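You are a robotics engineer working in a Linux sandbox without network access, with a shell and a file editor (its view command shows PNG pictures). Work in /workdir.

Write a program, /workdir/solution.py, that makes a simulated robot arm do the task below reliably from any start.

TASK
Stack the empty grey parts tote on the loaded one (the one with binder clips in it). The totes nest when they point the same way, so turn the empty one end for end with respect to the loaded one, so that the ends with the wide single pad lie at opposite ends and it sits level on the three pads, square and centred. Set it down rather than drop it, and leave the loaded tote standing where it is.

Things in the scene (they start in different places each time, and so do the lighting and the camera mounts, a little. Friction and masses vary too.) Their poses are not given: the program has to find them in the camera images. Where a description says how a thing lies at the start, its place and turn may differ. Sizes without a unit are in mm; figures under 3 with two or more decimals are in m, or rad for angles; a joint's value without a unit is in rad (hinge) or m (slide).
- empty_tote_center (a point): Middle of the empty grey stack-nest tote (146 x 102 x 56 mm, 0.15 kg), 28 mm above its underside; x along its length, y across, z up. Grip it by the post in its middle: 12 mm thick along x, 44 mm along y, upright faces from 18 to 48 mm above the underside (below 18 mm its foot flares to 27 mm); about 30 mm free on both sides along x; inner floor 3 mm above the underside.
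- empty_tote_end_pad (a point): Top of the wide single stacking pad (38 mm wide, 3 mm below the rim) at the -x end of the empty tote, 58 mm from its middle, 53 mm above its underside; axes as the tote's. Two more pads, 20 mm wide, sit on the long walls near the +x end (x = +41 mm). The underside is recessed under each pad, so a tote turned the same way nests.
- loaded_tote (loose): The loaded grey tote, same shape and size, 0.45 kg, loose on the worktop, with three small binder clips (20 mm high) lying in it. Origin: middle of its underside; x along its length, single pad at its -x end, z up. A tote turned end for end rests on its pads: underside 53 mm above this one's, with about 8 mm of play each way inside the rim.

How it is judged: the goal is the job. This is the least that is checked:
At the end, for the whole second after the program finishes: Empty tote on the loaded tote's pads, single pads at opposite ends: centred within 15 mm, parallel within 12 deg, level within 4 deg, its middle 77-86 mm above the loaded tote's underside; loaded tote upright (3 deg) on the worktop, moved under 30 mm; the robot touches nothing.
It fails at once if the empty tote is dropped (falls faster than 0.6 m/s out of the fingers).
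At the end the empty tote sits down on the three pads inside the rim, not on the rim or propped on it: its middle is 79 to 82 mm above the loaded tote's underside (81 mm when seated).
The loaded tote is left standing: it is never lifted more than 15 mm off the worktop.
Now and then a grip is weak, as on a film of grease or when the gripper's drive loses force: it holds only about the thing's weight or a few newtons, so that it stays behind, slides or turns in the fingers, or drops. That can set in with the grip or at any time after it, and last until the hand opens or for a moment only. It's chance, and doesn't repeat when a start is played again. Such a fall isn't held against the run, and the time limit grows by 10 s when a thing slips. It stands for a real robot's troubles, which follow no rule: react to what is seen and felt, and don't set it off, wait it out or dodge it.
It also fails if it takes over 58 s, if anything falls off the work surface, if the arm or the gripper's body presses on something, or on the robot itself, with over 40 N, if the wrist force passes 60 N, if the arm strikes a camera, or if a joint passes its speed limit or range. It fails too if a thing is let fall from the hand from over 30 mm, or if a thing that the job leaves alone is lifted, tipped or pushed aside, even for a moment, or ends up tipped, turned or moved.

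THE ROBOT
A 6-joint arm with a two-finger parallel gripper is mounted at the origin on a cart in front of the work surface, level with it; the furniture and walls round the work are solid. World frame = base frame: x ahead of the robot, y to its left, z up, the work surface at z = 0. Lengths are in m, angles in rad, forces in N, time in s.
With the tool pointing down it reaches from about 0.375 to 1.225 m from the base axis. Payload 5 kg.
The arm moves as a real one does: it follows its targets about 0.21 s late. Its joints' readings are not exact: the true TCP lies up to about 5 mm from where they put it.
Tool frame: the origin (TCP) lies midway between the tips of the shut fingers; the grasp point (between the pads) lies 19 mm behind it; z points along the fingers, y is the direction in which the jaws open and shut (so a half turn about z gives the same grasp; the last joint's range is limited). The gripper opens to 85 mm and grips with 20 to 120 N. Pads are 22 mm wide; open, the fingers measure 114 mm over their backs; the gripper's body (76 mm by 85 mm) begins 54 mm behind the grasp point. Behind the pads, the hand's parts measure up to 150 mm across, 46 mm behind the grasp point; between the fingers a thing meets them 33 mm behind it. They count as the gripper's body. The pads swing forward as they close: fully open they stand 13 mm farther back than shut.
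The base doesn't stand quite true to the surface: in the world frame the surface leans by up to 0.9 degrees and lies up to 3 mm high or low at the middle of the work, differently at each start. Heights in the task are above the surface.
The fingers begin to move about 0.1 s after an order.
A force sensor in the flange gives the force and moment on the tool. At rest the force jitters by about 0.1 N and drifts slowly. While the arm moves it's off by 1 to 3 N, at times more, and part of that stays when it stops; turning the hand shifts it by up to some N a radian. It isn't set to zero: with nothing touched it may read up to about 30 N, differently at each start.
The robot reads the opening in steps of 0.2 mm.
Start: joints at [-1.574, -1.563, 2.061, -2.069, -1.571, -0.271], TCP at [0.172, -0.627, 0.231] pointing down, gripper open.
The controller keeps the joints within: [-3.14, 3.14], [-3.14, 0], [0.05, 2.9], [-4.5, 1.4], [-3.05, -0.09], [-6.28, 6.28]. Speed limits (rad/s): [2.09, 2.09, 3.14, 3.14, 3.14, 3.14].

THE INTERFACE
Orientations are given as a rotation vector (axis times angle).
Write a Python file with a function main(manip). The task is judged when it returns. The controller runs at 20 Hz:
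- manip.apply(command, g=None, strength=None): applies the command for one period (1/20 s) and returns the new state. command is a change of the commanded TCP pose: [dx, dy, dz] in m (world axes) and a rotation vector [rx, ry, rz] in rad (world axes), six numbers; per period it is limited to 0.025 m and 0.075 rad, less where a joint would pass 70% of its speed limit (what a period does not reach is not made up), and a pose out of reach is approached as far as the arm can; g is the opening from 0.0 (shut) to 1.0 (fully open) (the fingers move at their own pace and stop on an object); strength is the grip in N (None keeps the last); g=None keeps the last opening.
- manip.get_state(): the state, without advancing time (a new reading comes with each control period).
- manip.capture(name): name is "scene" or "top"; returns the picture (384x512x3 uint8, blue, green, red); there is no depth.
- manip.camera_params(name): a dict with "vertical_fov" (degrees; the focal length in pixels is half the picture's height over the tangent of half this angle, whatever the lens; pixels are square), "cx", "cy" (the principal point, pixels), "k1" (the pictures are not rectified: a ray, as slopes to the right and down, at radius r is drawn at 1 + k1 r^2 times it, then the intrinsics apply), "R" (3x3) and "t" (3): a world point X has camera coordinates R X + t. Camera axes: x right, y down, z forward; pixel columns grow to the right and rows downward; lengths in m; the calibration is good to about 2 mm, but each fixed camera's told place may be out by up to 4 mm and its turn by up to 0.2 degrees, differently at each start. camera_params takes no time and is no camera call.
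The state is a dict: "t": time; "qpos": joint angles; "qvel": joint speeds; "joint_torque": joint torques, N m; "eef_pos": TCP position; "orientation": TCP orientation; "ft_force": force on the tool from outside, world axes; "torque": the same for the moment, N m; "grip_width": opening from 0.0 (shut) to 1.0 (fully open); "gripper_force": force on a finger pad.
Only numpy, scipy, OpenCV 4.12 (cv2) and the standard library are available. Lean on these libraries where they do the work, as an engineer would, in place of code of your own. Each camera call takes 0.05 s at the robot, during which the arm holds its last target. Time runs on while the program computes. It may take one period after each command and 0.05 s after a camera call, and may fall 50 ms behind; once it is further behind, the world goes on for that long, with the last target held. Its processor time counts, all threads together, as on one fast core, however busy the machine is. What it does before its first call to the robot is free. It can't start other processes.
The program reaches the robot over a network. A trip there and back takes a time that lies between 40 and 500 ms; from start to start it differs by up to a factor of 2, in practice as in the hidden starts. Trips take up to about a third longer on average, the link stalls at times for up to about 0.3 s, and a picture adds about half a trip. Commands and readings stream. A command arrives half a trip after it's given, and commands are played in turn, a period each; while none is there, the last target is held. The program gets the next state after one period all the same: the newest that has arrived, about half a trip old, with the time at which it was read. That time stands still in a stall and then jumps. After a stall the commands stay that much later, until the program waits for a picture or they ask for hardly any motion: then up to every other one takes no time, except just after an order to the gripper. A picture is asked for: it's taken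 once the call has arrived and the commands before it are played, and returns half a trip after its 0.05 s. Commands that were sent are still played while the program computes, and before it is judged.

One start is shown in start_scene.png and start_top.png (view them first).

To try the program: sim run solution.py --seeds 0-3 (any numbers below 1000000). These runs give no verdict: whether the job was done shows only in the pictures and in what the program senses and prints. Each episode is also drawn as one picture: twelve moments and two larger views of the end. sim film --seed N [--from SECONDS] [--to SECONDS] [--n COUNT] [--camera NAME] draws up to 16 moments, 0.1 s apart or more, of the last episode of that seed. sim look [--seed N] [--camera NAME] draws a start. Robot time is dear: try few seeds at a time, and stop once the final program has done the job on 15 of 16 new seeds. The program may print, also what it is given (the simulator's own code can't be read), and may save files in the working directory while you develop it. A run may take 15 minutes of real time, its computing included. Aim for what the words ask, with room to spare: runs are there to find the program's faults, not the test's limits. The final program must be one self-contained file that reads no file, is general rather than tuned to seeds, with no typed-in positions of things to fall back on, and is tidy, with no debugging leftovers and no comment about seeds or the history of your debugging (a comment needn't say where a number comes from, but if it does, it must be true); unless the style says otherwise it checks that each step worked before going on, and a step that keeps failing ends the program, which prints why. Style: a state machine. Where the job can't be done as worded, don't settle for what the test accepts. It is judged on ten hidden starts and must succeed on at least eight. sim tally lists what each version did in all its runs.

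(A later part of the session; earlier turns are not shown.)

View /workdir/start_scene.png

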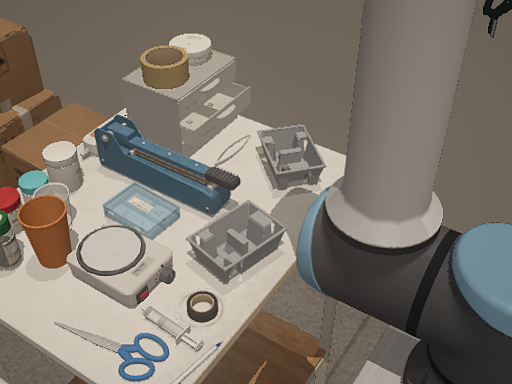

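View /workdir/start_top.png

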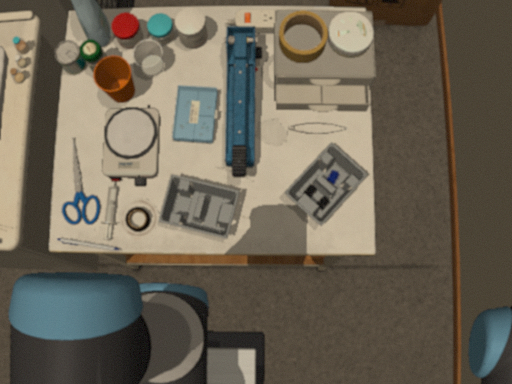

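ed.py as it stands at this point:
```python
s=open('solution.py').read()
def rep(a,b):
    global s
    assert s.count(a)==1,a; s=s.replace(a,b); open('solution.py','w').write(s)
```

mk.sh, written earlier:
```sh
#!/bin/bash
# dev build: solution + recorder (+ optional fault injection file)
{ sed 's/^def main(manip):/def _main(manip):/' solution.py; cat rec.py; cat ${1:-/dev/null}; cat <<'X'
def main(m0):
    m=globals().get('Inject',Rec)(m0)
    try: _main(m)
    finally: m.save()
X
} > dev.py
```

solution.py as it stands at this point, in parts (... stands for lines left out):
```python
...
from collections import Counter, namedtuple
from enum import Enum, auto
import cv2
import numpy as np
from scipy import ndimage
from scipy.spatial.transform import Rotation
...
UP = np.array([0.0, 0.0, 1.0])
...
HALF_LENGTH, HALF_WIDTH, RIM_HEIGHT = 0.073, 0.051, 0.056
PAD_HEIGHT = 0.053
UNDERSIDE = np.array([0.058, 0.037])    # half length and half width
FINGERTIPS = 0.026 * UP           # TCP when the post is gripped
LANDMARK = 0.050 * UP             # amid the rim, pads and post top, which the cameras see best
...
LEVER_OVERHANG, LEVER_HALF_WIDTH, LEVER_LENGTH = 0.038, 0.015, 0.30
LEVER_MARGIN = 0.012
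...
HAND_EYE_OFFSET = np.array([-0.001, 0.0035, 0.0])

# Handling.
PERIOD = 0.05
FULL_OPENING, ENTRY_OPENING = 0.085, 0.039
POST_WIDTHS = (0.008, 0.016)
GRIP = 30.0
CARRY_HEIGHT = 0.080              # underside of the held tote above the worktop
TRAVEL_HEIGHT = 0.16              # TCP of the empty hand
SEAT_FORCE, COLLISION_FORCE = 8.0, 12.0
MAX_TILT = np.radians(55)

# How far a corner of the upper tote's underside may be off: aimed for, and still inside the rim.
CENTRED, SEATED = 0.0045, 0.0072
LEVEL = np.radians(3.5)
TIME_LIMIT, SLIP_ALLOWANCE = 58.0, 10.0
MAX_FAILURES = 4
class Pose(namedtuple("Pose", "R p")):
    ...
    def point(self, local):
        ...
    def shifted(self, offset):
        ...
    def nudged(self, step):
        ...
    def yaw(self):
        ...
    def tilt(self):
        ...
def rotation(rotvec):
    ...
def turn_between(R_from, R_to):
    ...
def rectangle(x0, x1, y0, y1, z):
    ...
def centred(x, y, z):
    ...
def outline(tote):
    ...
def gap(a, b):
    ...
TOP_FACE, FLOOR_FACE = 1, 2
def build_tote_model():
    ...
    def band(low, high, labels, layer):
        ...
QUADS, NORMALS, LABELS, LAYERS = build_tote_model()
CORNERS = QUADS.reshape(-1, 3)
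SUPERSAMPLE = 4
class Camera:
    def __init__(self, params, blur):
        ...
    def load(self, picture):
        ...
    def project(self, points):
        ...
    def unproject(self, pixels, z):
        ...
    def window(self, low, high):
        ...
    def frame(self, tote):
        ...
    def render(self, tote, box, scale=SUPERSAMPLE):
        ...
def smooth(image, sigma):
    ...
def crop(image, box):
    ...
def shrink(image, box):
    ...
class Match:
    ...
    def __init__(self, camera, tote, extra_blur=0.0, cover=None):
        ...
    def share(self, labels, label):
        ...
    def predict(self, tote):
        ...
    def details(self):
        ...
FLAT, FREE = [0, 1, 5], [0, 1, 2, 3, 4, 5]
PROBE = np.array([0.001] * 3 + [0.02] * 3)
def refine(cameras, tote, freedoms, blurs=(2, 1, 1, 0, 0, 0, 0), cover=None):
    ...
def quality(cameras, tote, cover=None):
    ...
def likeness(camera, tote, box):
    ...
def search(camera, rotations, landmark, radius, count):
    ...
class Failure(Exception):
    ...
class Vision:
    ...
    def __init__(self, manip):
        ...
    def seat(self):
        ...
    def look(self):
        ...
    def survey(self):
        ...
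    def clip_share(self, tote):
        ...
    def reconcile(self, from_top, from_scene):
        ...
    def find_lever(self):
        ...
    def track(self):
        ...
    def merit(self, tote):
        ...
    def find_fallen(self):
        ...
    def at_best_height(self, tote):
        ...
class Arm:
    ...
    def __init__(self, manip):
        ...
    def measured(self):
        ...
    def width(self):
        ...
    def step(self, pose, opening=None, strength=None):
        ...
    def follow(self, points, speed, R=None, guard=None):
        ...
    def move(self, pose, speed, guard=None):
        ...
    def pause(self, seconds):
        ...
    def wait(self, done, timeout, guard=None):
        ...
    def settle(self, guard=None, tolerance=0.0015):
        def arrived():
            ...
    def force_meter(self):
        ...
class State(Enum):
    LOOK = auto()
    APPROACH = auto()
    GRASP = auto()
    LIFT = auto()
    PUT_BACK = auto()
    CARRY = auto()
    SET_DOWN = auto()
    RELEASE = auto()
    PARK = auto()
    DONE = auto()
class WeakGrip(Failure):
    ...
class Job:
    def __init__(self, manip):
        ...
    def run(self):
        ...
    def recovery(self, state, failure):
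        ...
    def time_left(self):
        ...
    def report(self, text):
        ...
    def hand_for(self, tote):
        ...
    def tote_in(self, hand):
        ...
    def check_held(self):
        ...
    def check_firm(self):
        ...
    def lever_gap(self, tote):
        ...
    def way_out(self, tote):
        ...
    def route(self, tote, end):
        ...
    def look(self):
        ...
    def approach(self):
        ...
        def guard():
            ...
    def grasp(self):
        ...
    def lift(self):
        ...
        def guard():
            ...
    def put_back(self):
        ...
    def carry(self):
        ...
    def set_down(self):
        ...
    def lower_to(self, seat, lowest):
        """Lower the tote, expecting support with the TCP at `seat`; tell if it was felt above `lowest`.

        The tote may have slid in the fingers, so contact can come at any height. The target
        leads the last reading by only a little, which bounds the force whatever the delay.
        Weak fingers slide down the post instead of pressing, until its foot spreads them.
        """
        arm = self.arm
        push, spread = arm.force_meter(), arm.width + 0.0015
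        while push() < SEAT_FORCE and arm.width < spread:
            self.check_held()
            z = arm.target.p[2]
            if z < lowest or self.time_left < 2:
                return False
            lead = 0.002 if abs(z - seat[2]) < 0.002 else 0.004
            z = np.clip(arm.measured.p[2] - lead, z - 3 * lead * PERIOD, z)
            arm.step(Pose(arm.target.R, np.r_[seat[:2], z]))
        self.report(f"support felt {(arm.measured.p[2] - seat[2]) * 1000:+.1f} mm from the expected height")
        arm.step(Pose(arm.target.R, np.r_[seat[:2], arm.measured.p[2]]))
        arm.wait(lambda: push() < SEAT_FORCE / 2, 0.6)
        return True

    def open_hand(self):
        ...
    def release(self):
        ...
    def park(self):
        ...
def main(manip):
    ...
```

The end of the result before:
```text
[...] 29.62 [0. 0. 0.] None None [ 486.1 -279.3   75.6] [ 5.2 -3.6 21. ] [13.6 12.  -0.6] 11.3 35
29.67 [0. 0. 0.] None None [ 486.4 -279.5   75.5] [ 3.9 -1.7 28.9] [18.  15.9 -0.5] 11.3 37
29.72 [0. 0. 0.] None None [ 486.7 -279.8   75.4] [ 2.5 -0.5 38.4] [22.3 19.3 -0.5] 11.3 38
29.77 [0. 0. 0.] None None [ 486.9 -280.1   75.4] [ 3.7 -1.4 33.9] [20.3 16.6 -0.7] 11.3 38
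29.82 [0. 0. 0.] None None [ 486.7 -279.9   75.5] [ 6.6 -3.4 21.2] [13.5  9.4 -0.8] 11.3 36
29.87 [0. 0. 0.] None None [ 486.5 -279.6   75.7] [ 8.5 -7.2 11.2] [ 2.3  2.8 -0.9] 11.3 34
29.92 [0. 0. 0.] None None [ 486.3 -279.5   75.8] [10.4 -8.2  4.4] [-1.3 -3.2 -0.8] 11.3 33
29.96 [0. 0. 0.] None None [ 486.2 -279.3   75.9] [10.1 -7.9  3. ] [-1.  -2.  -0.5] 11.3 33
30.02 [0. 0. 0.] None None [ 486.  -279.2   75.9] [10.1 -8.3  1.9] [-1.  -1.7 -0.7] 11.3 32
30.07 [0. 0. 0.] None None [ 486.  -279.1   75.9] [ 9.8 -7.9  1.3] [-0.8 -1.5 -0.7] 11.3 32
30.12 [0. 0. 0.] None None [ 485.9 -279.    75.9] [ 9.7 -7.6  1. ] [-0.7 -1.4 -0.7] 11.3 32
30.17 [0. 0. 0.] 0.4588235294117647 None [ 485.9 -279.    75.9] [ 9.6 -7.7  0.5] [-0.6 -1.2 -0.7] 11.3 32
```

```bash
cd /workdir; python3 - <<'E'
from ed import rep
rep("lead = 0.002 if abs(z - seat[2]) < 0.002 else 0.004","lead = 0.0014 if -0.006 < z - seat[2] < 0.0015 else 0.0027")
rep("CARRY_HEIGHT = 0.080 ","CARRY_HEIGHT = 0.074 ")
E
sed -n '1,55p;375,700p' solution.py
```

```text
"""Stack the empty tote, turned end for end, on the loaded one.

The totes are found by comparing a rendered model with both camera pictures. The arm
hides the tote it holds, so each placement is measured afterwards, with the arm parked,
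and the tote is picked up again if it is not seated and centred.

    LOOK -> APPROACH -> GRASP -> LIFT -> CARRY -> SET_DOWN -> RELEASE -> PARK -> LOOK

A weak grip or a snag in LIFT leads to PUT_BACK; a lost tote leads on to RELEASE and a new LOOK.
"""
from collections import Counter, namedtuple
from enum import Enum, auto

import cv2
import numpy as np
from scipy import ndimage
from scipy.spatial.transform import Rotation

cv2.setNumThreads(1)

UP = np.array([0.0, 0.0, 1.0])

# Tote, in its own frame (origin in the middle of the underside).
HALF_LENGTH, HALF_WIDTH, RIM_HEIGHT = 0.073, 0.051, 0.056
PAD_HEIGHT = 0.053
UNDERSIDE = np.array([0.058, 0.037])    # half length and half width
FINGERTIPS = 0.026 * UP           # TCP when the post is gripped
LANDMARK = 0.050 * UP             # amid the rim, pads and post top, which the cameras see best

# The bag sealer's lever sticks out beyond its body, a little above the totes' rims.
LEVER_OVERHANG, LEVER_HALF_WIDTH, LEVER_LENGTH = 0.038, 0.015, 0.30
LEVER_MARGIN = 0.012

# Arm coordinates less camera coordinates, as measured on average on this rig.
HAND_EYE_OFFSET = np.array([-0.001, 0.0035, 0.0])

# Handling.
PERIOD = 0.05
FULL_OPENING, ENTRY_OPENING = 0.085, 0.039
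POST_WIDTHS = (0.008, 0.016)
GRIP = 30.0
CARRY_HEIGHT = 0.074              # underside of the held tote above the worktop
TRAVEL_HEIGHT = 0.16              # TCP of the empty hand
SEAT_FORCE, COLLISION_FORCE = 8.0, 12.0
MAX_TILT = np.radians(55)

# How far a corner of the upper tote's underside may be off: aimed for, and still inside the rim.
CENTRED, SEATED = 0.0045, 0.0072
LEVEL = np.radians(3.5)

TIME_LIMIT, SLIP_ALLOWANCE = 58.0, 10.0
MAX_FAILURES = 4


# ---------------------------------------------------------------- geometry
        return np.mean(floor < 0.35 * np.median(tops)) if floor.size and tops.size else 0.0

    def reconcile(self, from_top, from_scene):
        """Triangulate both totes, moving the cameras as little as makes their rays meet."""
        ray_error, height_error, mount_errors = 0.0005, 0.0025, (0.0035, 0.003)
        tote_part, camera_part = np.eye(12).reshape(2, 2, 3, 12)
        rows, values = [], []
        for c, (camera, totes) in enumerate(zip(self.both, (from_top, from_scene))):
            rows.append(camera_part[c] / mount_errors[c])
            values.append(np.zeros(3))
            for k, tote in enumerate(totes):
                ray = tote.point(LANDMARK) - camera.origin
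                across = np.eye(3) - np.outer(ray, ray) / (ray @ ray)
                rows.append(across @ (tote_part[k] - camera_part[c]) / ray_error)
                values.append(across @ tote.p / ray_error)
        rows.append(tote_part[:, 2] / height_error)
        values.append(np.zeros(2))
        solution = np.linalg.lstsq(np.vstack(rows), np.concatenate(values), rcond=None)[0]
        places, corrections = solution.reshape(2, 2, 3)
        for camera, correction in zip(self.both, corrections):
            camera.origin = camera.origin + correction
        return [Pose(rotation(turn_between(a.R, b.R) / 2) @ a.R, p)
                for a, b, p in zip(from_top, from_scene, places)]

    def find_lever(self):
        """Outline of the sealer's lever and the direction it points in; None if there is no sealer."""
        white = np.median(self.top.colour[self.top.grey > np.percentile(self.top.grey, 85)], axis=0)
        blue, green, red = cv2.split(smooth(self.top.colour / white, 0.7))
        teal = (blue > 1.3 * red + 0.03) & (green > 1.15 * red + 0.02) & (red < 0.5)
        regions, count = ndimage.label(ndimage.binary_closing(teal, iterations=2))
        for index in range(1, count + 1):
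            pixels = np.argwhere(regions == index)[:, ::-1]
            if len(pixels) < 1000:
                continue
            points = self.top.unproject(pixels, 0.02)[:, :2]
            middle, size, angle = cv2.minAreaRect(points.astype(np.float32))
            if max(size) < 0.2 or min(size) > 0.09:
                continue
            angle = np.radians(angle + 90 * (size[1] > size[0]))
            along = np.array([np.cos(angle), np.sin(angle)])
            along *= -np.sign(along @ middle)
            tip = middle + along * (max(size) / 2 + LEVER_OVERHANG)
            shape = rectangle(-LEVER_LENGTH, 0, -LEVER_HALF_WIDTH, LEVER_HALF_WIDTH, 0)[:, :2]
            return tip + shape @ np.array([along, along[::-1] * [-1, 1]]), np.r_[along, 0]
        return None

    def track(self):
        """Find the empty tote near where it was let go, then see if the loaded one has moved."""
        fits = [refine(self.both, guess, FREE, (2, 2, 1, 1, 0, 0, 0)) for guess in (self.empty, self.seat)]
        empty = max(fits, key=self.merit)
        if self.merit(empty) < 0.88:
            empty = max([empty] + self.find_fallen(), key=self.merit)
        if self.merit(empty) < 0.65:
            raise Failure("the empty tote is not to be seen open side up")
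        self.empty = empty
        moved = refine(self.both, self.loaded, FLAT, cover=empty)
        if quality(self.both, moved, empty) > quality(self.both, self.loaded, empty) + 0.12:
            self.loaded = moved

    def merit(self, tote):
        """About 1 if the empty tote is at this pose, 0 if that is impossible or it is the loaded one."""
        apart = tote.point(LANDMARK) - self.loaded.point(LANDMARK)
        if np.linalg.norm(apart[:2]) < 0.07 and apart[2] < 0.008:
            return 0.0
        if self.clip_share(tote) > self.loaded_clip_share / 2:
            return 0.0
        return quality(self.both, tote) / self.usual_quality

    def find_fallen(self):
        """Search over place, turn and lean in the top picture, and over height in the scene picture."""
        leans = [np.zeros(3)] + [lean * np.array([np.cos(a), np.sin(a), 0])
                                 for lean in (0.35, 0.7) for a in np.arange(8) * np.pi / 4]
        yaws = self.empty.yaw + np.radians(np.arange(-48, 49, 8))
        landmark = np.r_[self.empty.p[:2], 0.08]
        fits = []
        for lean in leans:
            rotations = [rotation(lean) @ rotation(yaw * UP) for yaw in yaws]
            fits += [self.at_best_height(guess) for guess in search(self.top, rotations, landmark, 55, 3)]
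        for keep, blurs in ((8, (2, 2, 1, 1)), (2, (1, 1, 0, 0, 0, 0))):
            fits.sort(key=self.merit, reverse=True)
            fits = [refine(self.both, tote, FREE, blurs) for tote in fits[:keep]]
        return fits

    def at_best_height(self, tote):
        """Slide the tote along the top camera's ray to where the scene camera sees it."""
        pixel = self.top.project(tote.point(LANDMARK))
        marks = np.array([self.top.unproject(pixel, z) for z in np.arange(0.044, 0.125, 0.002)])
        pixels = self.scene.project(marks)
        box = self.scene.window(pixels.min(0) - 2, pixels.max(0) + 3)
        scores = ndimage.map_coordinates(likeness(self.scene, tote, box), (pixels - box[:2]).T[::-1], order=1)
        return Pose(tote.R, marks[scores.argmax()] - tote.R @ LANDMARK)


# ---------------------------------------------------------------- arm

class Arm:
    """Streams smooth moves. A guard is called every period and may raise a Failure."""

    def __init__(self, manip):
        self.manip = manip
        self.state = manip.get_state()
        self.target = self.measured

    @property
    def measured(self):
        return Pose(rotation(self.state["orientation"]), np.array(self.state["eef_pos"]))

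    @property
    def width(self):
        return self.state["grip_width"] * FULL_OPENING

    def step(self, pose, opening=None, strength=None):
        command = np.r_[pose.p - self.target.p, turn_between(self.target.R, pose.R)]
        self.state = self.manip.apply(command, None if opening is None else opening / FULL_OPENING, strength)
        self.target = pose

    def follow(self, points, speed, R=None, guard=None):
        """Along the points at a mean speed, starting and stopping gently and turning to R on the way."""
        start = self.target
        points = np.vstack([start.p, points])
        distance = np.r_[0, np.cumsum(np.linalg.norm(np.diff(points, axis=0), axis=1))]
        turn = np.zeros(3) if R is None else turn_between(start.R, R)
        duration = max(distance[-1] / speed, np.linalg.norm(turn) / 0.9, 0.25)
        for share in (1 - np.cos(np.linspace(0, np.pi, int(duration / PERIOD) + 2)[1:])) / 2:
            p = np.array([np.interp(share * distance[-1], distance, axis) for axis in points.T])
            self.step(Pose(rotation(share * turn) @ start.R, p))
            if guard:
                guard()

    def move(self, pose, speed, guard=None):
        self.follow([pose.p], speed, pose.R, guard)

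    def pause(self, seconds):
        for _ in range(round(seconds / PERIOD)):
            self.step(self.target)

    def wait(self, done, timeout, guard=None):
        for _ in range(int(timeout / PERIOD)):
            if done():
                return True
            self.step(self.target)
            if guard:
                guard()
        return done()

    def settle(self, guard=None, tolerance=0.0015):
        def arrived():
            pose = self.measured
            return (np.linalg.norm(pose.p - self.target.p) < tolerance
                    and np.linalg.norm(turn_between(pose.R, self.target.R)) < 7 * tolerance)

        if not self.wait(arrived, 1.5, guard):
            self.target = self.measured
            raise Failure("the arm did not reach its target")

    def force_meter(self):
        """A function giving the force along the fingers, from now on, that pushes the hand back."""
        back, zero = -self.target.R[:, 2], np.array(self.state["ft_force"])
        return lambda: (self.state["ft_force"] - zero) @ back


# ---------------------------------------------------------------- the job

class State(Enum):
    LOOK = auto()
    APPROACH = auto()
    GRASP = auto()
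    LIFT = auto()
    PUT_BACK = auto()
    CARRY = auto()
    SET_DOWN = auto()
    RELEASE = auto()
    PARK = auto()
    DONE = auto()


class WeakGrip(Failure):
    """The pads no longer press as hard as ordered."""


class Job:
    def __init__(self, manip):
        self.manip = manip
        self.arm = Arm(manip)
        self.vision = Vision(manip)
        self.parked = self.arm.target
        self.deadline = TIME_LIMIT
        self.bias = HAND_EYE_OFFSET   # refined after each placement
        self.flip = None              # the hand's rotation in the tote's frame
        self.gripped_at = None        # the hand's pose at the last grasp
        self.released_at = None       # the TCP at the last set-down

    def run(self):
        state, failures = State.LOOK, Counter()
        while state is not State.DONE:
            try:
                state = getattr(self, state.name.lower())()
            except Failure as failure:
                self.report(f"{state.name} failed: {failure}")
                failures[state] += 1
                if failures[state] >= MAX_FAILURES:
                    self.report(f"giving up: {state.name} keeps failing")
                    return
                state = self.recovery(state, failure)

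    def recovery(self, state, failure):
        """The state to go on with. A tote that is still held aloft is never simply let go."""
        held = self.arm.width > POST_WIDTHS[0]
        if state is State.LIFT and held:
            return State.PUT_BACK
        if state in (State.LOOK, State.PARK) or isinstance(failure, WeakGrip) or (state is State.CARRY and held):
            return state
        return State.RELEASE

    @property
    def time_left(self):
        return self.deadline - self.arm.state["t"]

    def report(self, text):
        print(f"{self.manip.get_state()['t']:5.1f} s  {text}")

    # -- what the hand and the tote have to do with each other

    def hand_for(self, tote):
        return Pose(tote.R @ self.flip, tote.point(FINGERTIPS) + self.bias)

    def tote_in(self, hand):
        R = hand.R @ self.flip.T
        return Pose(R, hand.p - self.bias - R @ FINGERTIPS)

    def check_held(self):
        if self.arm.width < POST_WIDTHS[0]:
            self.deadline = TIME_LIMIT + SLIP_ALLOWANCE
            raise Failure("the tote slipped out of the fingers")
        self.vision.empty = self.tote_in(self.arm.measured)

    def check_firm(self):
        self.check_held()
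        if self.arm.state["gripper_force"] < 0.65 * GRIP:
            raise WeakGrip(f"the grip fell to {self.arm.state['gripper_force']:.0f} N")

    def lever_gap(self, tote):
        return gap(outline(tote), self.vision.lever[0]) if self.vision.lever else np.inf

    def way_out(self, tote):
        """The shortest level shift that takes the tote from under the lever and spares the loaded one."""
        if self.lever_gap(tote) >= LEVER_MARGIN:
            return np.zeros(3)
        loaded = outline(self.vision.loaded)
        room = min(gap(outline(tote), loaded), 0.004)
        directions = [rotation(a * UP) @ self.vision.lever[1] for a in np.radians([0, 25, -25, 50, -50, 80, -80])]
        for distance in np.arange(0.002, 0.08, 0.002):
            for direction in directions:
                moved = tote.shifted(distance * direction)
                if self.lever_gap(moved) >= LEVER_MARGIN and gap(outline(moved), loaded) >= room:
                    return distance * direction
        raise Failure("no way out from under the sealer's lever")

    def route(self, tote, end):
        """Places of the tote on its way to `end`, swerving round the tip of the lever."""
        line = np.linspace(tote.p, end, 40)
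        if not self.vision.lever:
            return line
        away = self.vision.lever[1]
        swerve = [next((s for s in np.arange(0, 0.1, 0.002)
                        if self.lever_gap(Pose(tote.R, p + s * away)) >= LEVER_MARGIN - 0.002), 0.1) for p in line]
        swerve = ndimage.uniform_filter1d(ndimage.maximum_filter1d(swerve, 7), 7)
        return np.vstack([line + np.outer(swerve, away), end])

    # -- states

    def look(self):
        self.vision.look()
        self.arm.state = self.manip.get_state()
        empty, goal = self.vision.empty, self.vision.seat
        if self.released_at is not None:
            # The jaws centred the post along the tote, which shows the bias in that direction.
            miss, along = self.released_at - empty.point(FINGERTIPS), goal.R[:, 0]
            if np.linalg.norm(miss[:2]) < 0.018 and empty.tilt < 0.1:
                self.bias = self.bias + along * ((miss - self.bias) @ along)
            self.released_at = None

        offset = (empty.point(LANDMARK) - goal.point(LANDMARK)) @ goal.R
        turn = turn_between(goal.R, empty.R)[2]
        corner_error = (np.abs(offset[:2]) + abs(turn) * UNDERSIDE[::-1]).max()
        self.report(f"tote is {np.round(offset * 1000, 1)} mm from its seat, "
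                    f"turned {np.degrees(turn):.1f} deg, tilted {np.degrees(empty.tilt):.1f} deg")
        well_centred = corner_error < CENTRED and abs(offset[2]) < 0.0025
        seated = corner_error < SEATED and abs(offset[2]) < 0.0013
        if empty.tilt < LEVEL and (well_centred or (seated and self.time_left < 25)):
            self.report("done: the tote is seated on the pads")
            return State.DONE
        if self.time_left < 12:
            self.report("giving up: the tote is not seated and there is no time for another try")
            return State.DONE
        if empty.tilt > MAX_TILT:
            raise Failure("the tote leans too far to be gripped by its post")
        return State.APPROACH

    def approach(self):
        arm, vision = self.arm, self.vision
        if vision.empty.tilt < LEVEL:
            vision.empty = vision.empty.nudged(np.r_[0, 0, 0, np.cross(vision.empty.R[:, 2], UP)])
        jaws_along_x = np.array([[0, 1, 0], [1, 0, 0], [0, 0, -1]])
        self.flip = min((jaws_along_x, jaws_along_x * [-1, -1, 1]),
                        key=lambda flip: np.linalg.norm(turn_between(arm.target.R, vision.empty.R @ flip)))
        grasp = self.hand_for(vision.empty)
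        above = grasp.shifted(0.045 * vision.empty.R[:, 2])
        high = grasp.shifted(0.060 * vision.empty.R[:, 2]).p
        high[2] = max(high[2], TRAVEL_HEIGHT)

        arm.step(arm.target, ENTRY_OPENING, GRIP)
        arm.follow([high], 0.3, grasp.R)
        arm.move(above, 0.15)
        arm.settle(tolerance=0.003)
        push = arm.force_meter()

        def guard():
            if push() > COLLISION_FORCE:
                arm.move(arm.measured, 0.25)
                raise Failure("the hand met something on the way to the post")

        arm.move(grasp, 0.06, guard)
        arm.settle(guard)
        return State.GRASP
```

```bash
cd /workdir; python3 - <<'E'
from ed import rep
rep("abs(offset[2]) < 0.0025","abs(offset[2]) < 0.004")
rep("if self.time_left < 12:","if self.time_left < SHORTEST_TRY:")
rep("(seated and self.time_left < 25)","(seated and self.time_left < AMPLE_TIME)")
rep("MAX_FAILURES = 4","SHORTEST_TRY, AMPLE_TIME = 14.5, 25.0   # time left that allows another try, and one only to centre better\nMAX_FAILURES = 4")
E
sim run solution.py --seeds 200-207
```

```text
seed 200: ran (36.57 s, 1.39 s of it while the program computed)
  peaks (forces smoothed over 0.04 s; joint_speed as a share of its limit): {'wrist_N': 18.96, 'joint_speed': 0.44}
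  printed:
      1.0 s  tote is [-180.6 -151.7  -54.2] mm from its seat, turned -169.1 deg, tilted 0.0 deg
     17.1 s  support felt -0.5 mm from the expected height
     21.6 s  tote is [2.3 6.1 0.5] mm from its seat, turned -0.1 deg, tilted 1.1 deg
     30.7 s  support felt +0.4 mm from the expected height
     35.2 s  tote is [0.2 0.1 0.4] mm from its seat, turned -0.2 deg, tilted 1.1 deg
     35.2 s  done: the tote is seated on the pads
seed 201: ran (21.61 s, 0.87 s of it while the program computed)
  peaks (forces smoothed over 0.04 s; joint_speed as a share of its limit): {'wrist_N': 15.89, 'joint_speed': 0.44}
  printed:
      1.1 s  tote is [-61.2 169.8 -52.2] mm from its seat, turned -104.9 deg, tilted 0.0 deg
     15.6 s  support felt +0.1 mm from the expected height
     20.2 s  tote is [-0.9  1.6 -0.5] mm from its seat, turned -0.3 deg, tilted 0.5 deg
     20.2 s  done: the tote is seated on the pads
seed 202: ran (19.69 s, 0.91 s of it while the program computed)
  peaks (forces smoothed over 0.04 s; joint_speed as a share of its limit): {'wrist_N': 30.68, 'joint_speed': 0.42}
  printed:
      1.0 s  tote is [  73.4 -191.3  -51.8] mm from its seat, turned -66.4 deg, tilted 0.0 deg
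     13.7 s  support felt +4.0 mm from the expected height
     18.3 s  tote is [-3.1  2.1 -0.6] mm from its seat, turned -0.1 deg, tilted 0.3 deg
     18.3 s  done: the tote is seated on the pads
seed 203: ran (34.69 s, 1.37 s of it while the program computed)
  peaks (forces smoothed over 0.04 s; joint_speed as a share of its limit): {'wrist_N': 13.52, 'joint_speed': 0.58}
  printed:
      1.0 s  tote is [ 148.8 -218.9  -57.6] mm from its seat, turned 101.0 deg, tilted 0.0 deg
     15.9 s  support felt -0.1 mm from the expected height
     19.9 s  tote is [-1.6 -5.7 -0.1] mm from its seat, turned 0.3 deg, tilted 1.9 deg
     29.0 s  support felt -0.5 mm from the expected height
     33.3 s  tote is [-0.1 -1.1 -1. ] mm from its seat, turned 0.2 deg, tilted 1.0 deg
     33.3 s  done: the tote is seated on the pads
seed 204: ran (21.71 s, 0.9 s of it while the program computed)
  peaks (forces smoothed over 0.04 s; joint_speed as a share of its limit): {'wrist_N': 16.05, 'joint_speed': 0.44}
  printed:
      1.1 s  tote is [-55.4 212.3 -51. ] mm from its seat, turned -105.0 deg, tilted 0.0 deg
     15.8 s  support felt +0.8 mm from the expected height
     20.3 s  tote is [ 2.  -4.2 -0.8] mm from its seat, turned 0.1 deg, tilted 0.8 deg
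     20.3 s  done: the tote is seated on the pads
seed 205: ran (21.86 s, 0.89 s of it while the program computed)
  peaks (forces smoothed over 0.04 s; joint_speed as a share of its limit): {'wrist_N': 14.63, 'joint_speed': 0.44}
  printed:
      1.2 s  tote is [-54. 176. -51.] mm from its seat, turned 98.9 deg, tilted 0.0 deg
     15.6 s  support felt +2.0 mm from the expected height
     20.4 s  tote is [1.  0.  0.2] mm from its seat, turned -0.3 deg, tilted 0.2 deg
     20.4 s  done: the tote is seated on the pads
seed 206: ran (39.28 s, 1.36 s of it while the program computed)
  peaks (forces smoothed over 0.04 s; joint_speed as a share of its limit): {'wrist_N': 19.97, 'joint_speed': 0.64}
  printed:
      1.2 s  tote is [-234.8 -120.1  -53.1] mm from its seat, turned 154.2 deg, tilted 0.0 deg
     17.4 s  support felt +0.9 mm from the expected height
     22.4 s  tote is [ 0.8 -6.6 -0.3] mm from its seat, turned -0.1 deg, tilted 0.6 deg
     32.9 s  support felt -0.2 mm from the expected height
     37.9 s  tote is [ 0.2  0.1 -0.2] mm from its seat, turned -0.2 deg, tilted 0.5 deg
     37.9 s  done: the tote is seated on the pads
seed 207: ran (34.03 s, 1.21 s of it while the program computed)
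  peaks (forces smoothed over 0.04 s; joint_speed as a share of its limit): {'wrist_N': 17.08, 'joint_speed': 0.43}
  printed:
      1.1 s  tote is [  35.5 -213.8  -52.1] mm from its seat, turned 72.0 deg, tilted 0.0 deg
     14.3 s  support felt +0.6 mm from the expected height
     18.9 s  tote is [1.1 4.6 0.5] mm from its seat, turned -0.1 deg, tilted 0.5 deg
     28.2 s  support felt +0.5 mm from the expected height
     32.6 s  tote is [0.  0.5 0.5] mm from its seat, turned -0.1 deg, tilted 0.2 deg
     32.6 s  done: the tote is seated on the pads
seed 200 drawn, picture: /workdir/pics/film_49_200.png
seed 201 drawn, picture: /workdir/pics/film_49_201.png
seed 202 drawn, picture: /workdir/pics/film_49_202.png
seed 203 drawn, picture: /workdir/pics/film_49_203.png
seed 204 drawn, picture: /workdir/pics/film_49_204.png
seed 205 drawn, picture: /workdir/pics/film_49_205.png
seed 206 drawn, picture: /workdir/pics/film_49_206.png
seed 207 drawn, picture: /workdir/pics/film_49_207.png
8 run
```

```bash
cd /workdir; sim run solution.py --seeds 208-215 | tee o.txt; python3 - <<'E'
import cv2,glob,numpy as np
fs=[sorted(glob.glob(f'pics/film_*_{s}.png'))[-1] for s in range(200,216)]
T=[]
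for f in fs:
    im=cv2.imread(f); T.append(np.hstack([im[800:1000,230:470],im[770:970,790:1030]]))
cv2.imwrite('a.png',np.vstack([np.hstack(T[i:i+4]) for i in range(0,16,4)]))
E
```

View /workdir/a.png

```text
seed 208: ran (25.65 s, 0.85 s of it while the program computed)
  peaks (forces smoothed over 0.04 s; joint_speed as a share of its limit): {'wrist_N': 13.41, 'joint_speed': 0.64}
  printed:
      1.1 s  tote is [-260.4  -16.7  -51.5] mm from its seat, turned 155.5 deg, tilted 0.0 deg
     19.5 s  support felt -7.4 mm from the expected height
     24.3 s  tote is [ 2.1  2.9 -0.5] mm from its seat, turned -0.3 deg, tilted 0.5 deg
     24.3 s  done: the tote is seated on the pads
seed 209: ran (36.86 s, 1.36 s of it while the program computed)
  peaks (forces smoothed over 0.04 s; joint_speed as a share of its limit): {'wrist_N': 19.1, 'joint_speed': 0.44}
  printed:
      1.1 s  tote is [-64.7 262.7 -54. ] mm from its seat, turned -99.9 deg, tilted 0.0 deg
     16.3 s  support felt -0.1 mm from the expected height
     21.0 s  tote is [ 1.2 -5.1  0.2] mm from its seat, turned -0.0 deg, tilted 0.6 deg
     30.9 s  support felt +0.1 mm from the expected height
     35.5 s  tote is [ 0.2 -0.1  0.1] mm from its seat, turned 0.1 deg, tilted 0.6 deg
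     35.5 s  done: the tote is seated on the pads
seed 210: stopped at 5.20 s: the arm or the gripper's body pressed on something with over 40 N (gripper body on bag_sealer_arm c2) (5.2 s, 0.52 s of it while the program computed)
  peaks (forces smoothed over 0.04 s; joint_speed as a share of its limit): {'wrist_N': 43.51, 'joint_speed': 0.4}
  printed:
      1.0 s  tote is [ 121.2 -136.   -53.7] mm from its seat, turned 31.6 deg, tilted 0.0 deg
seed 211: ran (23.97 s, 0.98 s of it while the program computed)
  peaks (forces smoothed over 0.04 s; joint_speed as a share of its limit): {'wrist_N': 13.11, 'joint_speed': 0.44}
  printed:
      1.1 s  tote is [  8.  235.1 -53. ] mm from its seat, turned -118.4 deg, tilted 0.0 deg
     18.2 s  support felt -9.8 mm from the expected height
     22.6 s  tote is [-1.3 -1.7 -0.3] mm from its seat, turned -0.0 deg, tilted 0.3 deg
     22.6 s  done: the tote is seated on the pads
seed 212: ran (23.06 s, 0.92 s of it while the program computed)
  peaks (forces smoothed over 0.04 s; joint_speed as a share of its limit): {'wrist_N': 14.88, 'joint_speed': 0.44}
  printed:
      1.1 s  tote is [-150.9 -211.1  -54.9] mm from its seat, turned -140.2 deg, tilted 0.0 deg
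     16.8 s  support felt +0.7 mm from the expected height
     21.7 s  tote is [2.8 1.7 0.5] mm from its seat, turned -0.3 deg, tilted 0.7 deg
     21.7 s  done: the tote is seated on the pads
seed 213: ran (19.92 s, 0.82 s of it while the program computed)
  peaks (forces smoothed over 0.04 s; joint_speed as a share of its limit): {'wrist_N': 19.0, 'joint_speed': 0.42}
  printed:
      1.0 s  tote is [  -7.3 -188.   -52.5] mm from its seat, turned 77.4 deg, tilted 0.0 deg
     14.1 s  support felt +0.7 mm from the expected height
     18.5 s  tote is [ 0.3 -0.2  0.1] mm from its seat, turned -0.3 deg, tilted 0.5 deg
     18.5 s  done: the tote is seated on the pads
seed 214: ran (22.87 s, 0.99 s of it while the program computed)
  peaks (forces smoothed over 0.04 s; joint_speed as a share of its limit): {'wrist_N': 19.97, 'joint_speed': 0.64}
  printed:
      1.1 s  tote is [ 157.6 -151.7  -50.5] mm from its seat, turned 24.2 deg, tilted 0.0 deg
      6.3 s  LIFT failed: the grip fell to 5 N
     17.0 s  support felt +0.4 mm from the expected height
     21.5 s  tote is [-2.9  0.6 -0.2] mm from its seat, turned -0.1 deg, tilted 0.6 deg
     21.5 s  done: the tote is seated on the pads
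seed 215: ran (20.74 s, 0.94 s of it while the program computed)
  peaks (forces smoothed over 0.04 s; joint_speed as a share of its limit): {'wrist_N': 19.6, 'joint_speed': 0.65}
  printed:
      1.1 s  tote is [ 157.  -138.6  -52.7] mm from its seat, turned 37.7 deg, tilted 0.0 deg
     14.8 s  support felt +1.1 mm from the expected height
     19.4 s  tote is [0.2 0.6 0.3] mm from its seat, turned -0.3 deg, tilted 0.5 deg
     19.4 s  done: the tote is seated on the pads
seed 208 drawn, picture: /workdir/pics/film_57_208.png
seed 209 drawn, picture: /workdir/pics/film_57_209.png
seed 210 drawn, picture: /workdir/pics/film_57_210.png
seed 211 drawn, picture: /workdir/pics/film_57_211.png
seed 212 drawn, picture: /workdir/pics/film_57_212.png
seed 213 drawn, picture: /workdir/pics/film_57_213.png
seed 214 drawn, picture: /workdir/pics/film_57_214.png
seed 215 drawn, picture: /workdir/pics/film_57_215.png
8 run
```

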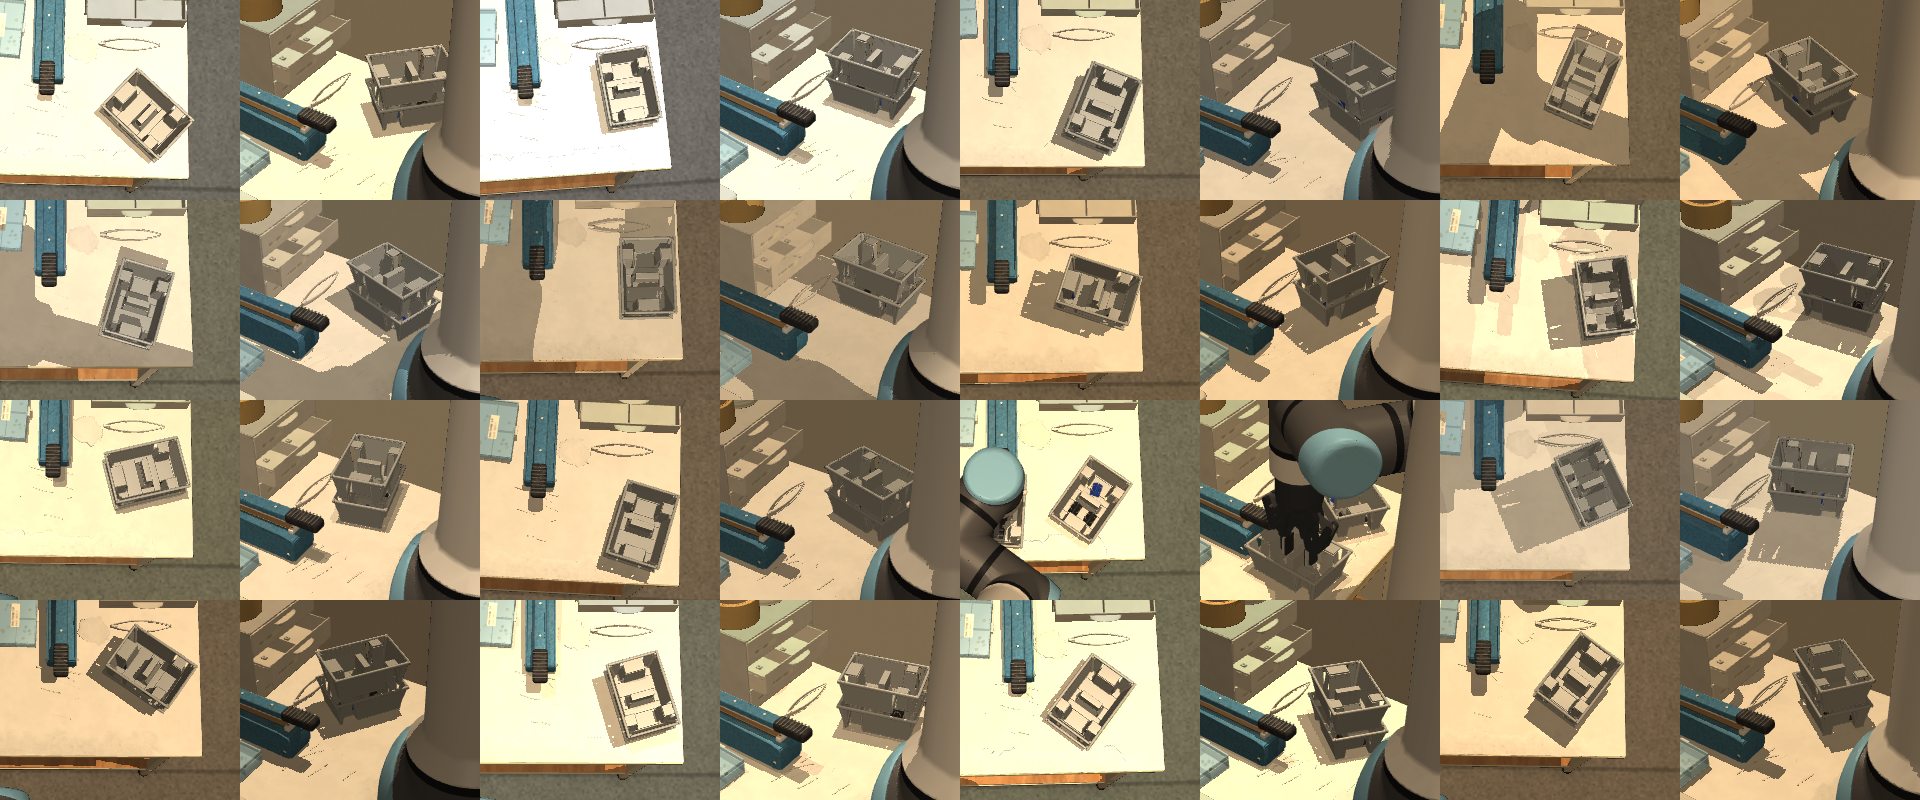

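```bash
cd /workdir; sim film --seed 210 --from 0 --to 5.2 --n 4 --camera top; sim tally; cp $(ls -t pics/* | head -1) a.png; mkdir -p dev_files; mv data log *.txt mk.sh dev.py e1.py ed.py grab.py inj.py off.py rec.py rp.py t?.py tr.py v.py v?.py vis.py P.pkl b.png dev_files/; grep -nE "seed|open\(|pickle" solution.py; ls
```

View /workdir/a.png

```text
picture: /workdir/pics/part_0_210.png
version 1, grab.py: 8 runs, on seeds 0-7; peak wrist force 0 N, highest fall 0 mm, largest shift of a thing to be left alone 0 mm
version 2, e1.py: 2 runs, on seeds 0,6; peak wrist force 30 N, highest fall 0 mm, largest shift of a thing to be left alone 0 mm
version 3, dev.py: 8 runs, on seeds 0-7; peak wrist force 31 N, highest fall 4 mm, largest shift of a thing to be left alone 1 mm
version 4, dev.py: 4 runs, on seeds 10-13; peak wrist force 28 N, highest fall 46 mm, largest shift of a thing to be left alone 148 mm
version 5, dev.py: 4 runs, on seeds 11,14-16; peak wrist force 35 N, highest fall 50 mm, largest shift of a thing to be left alone 11 mm
version 6, dev.py: 6 runs, on seeds 11,17-21; peak wrist force 37 N, highest fall 13 mm, largest shift of a thing to be left alone 166 mm
version 7, solution.py: 8 runs, on seeds 100-107; peak wrist force 46 N, highest fall 0 mm, largest shift of a thing to be left alone 1 mm
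version 8, dev.py: 1 runs, on seeds 102; peak wrist force 38 N, highest fall 0 mm, largest shift of a thing to be left alone 0 mm
version 9, solution.py as it stands: 16 runs, on seeds 200-215; peak wrist force 44 N, highest fall 0 mm, largest shift of a thing to be left alone 1 mm
a.png
dev_files
pics
solution.py
start_scene.png
start_top.png
mv: cannot stat 'tr.py': No such file or directory
```

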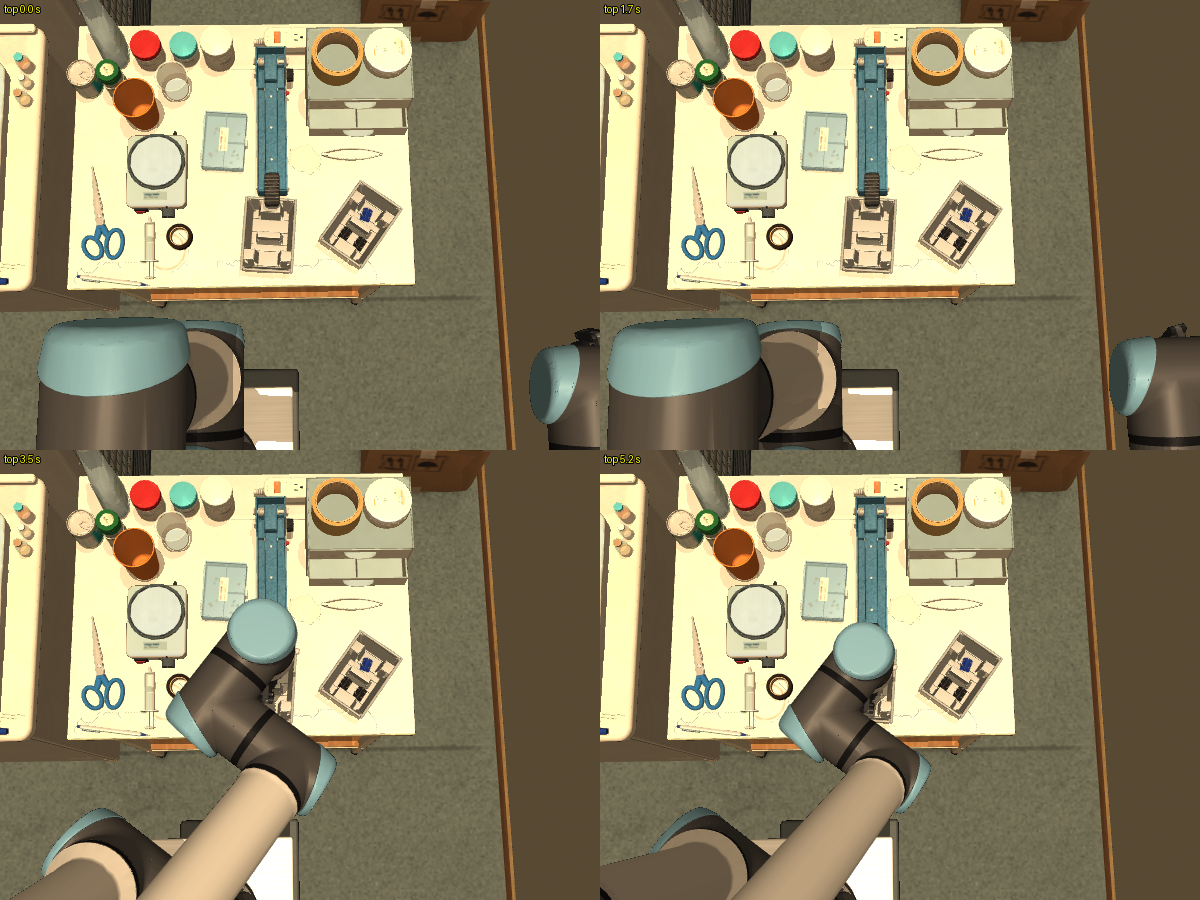

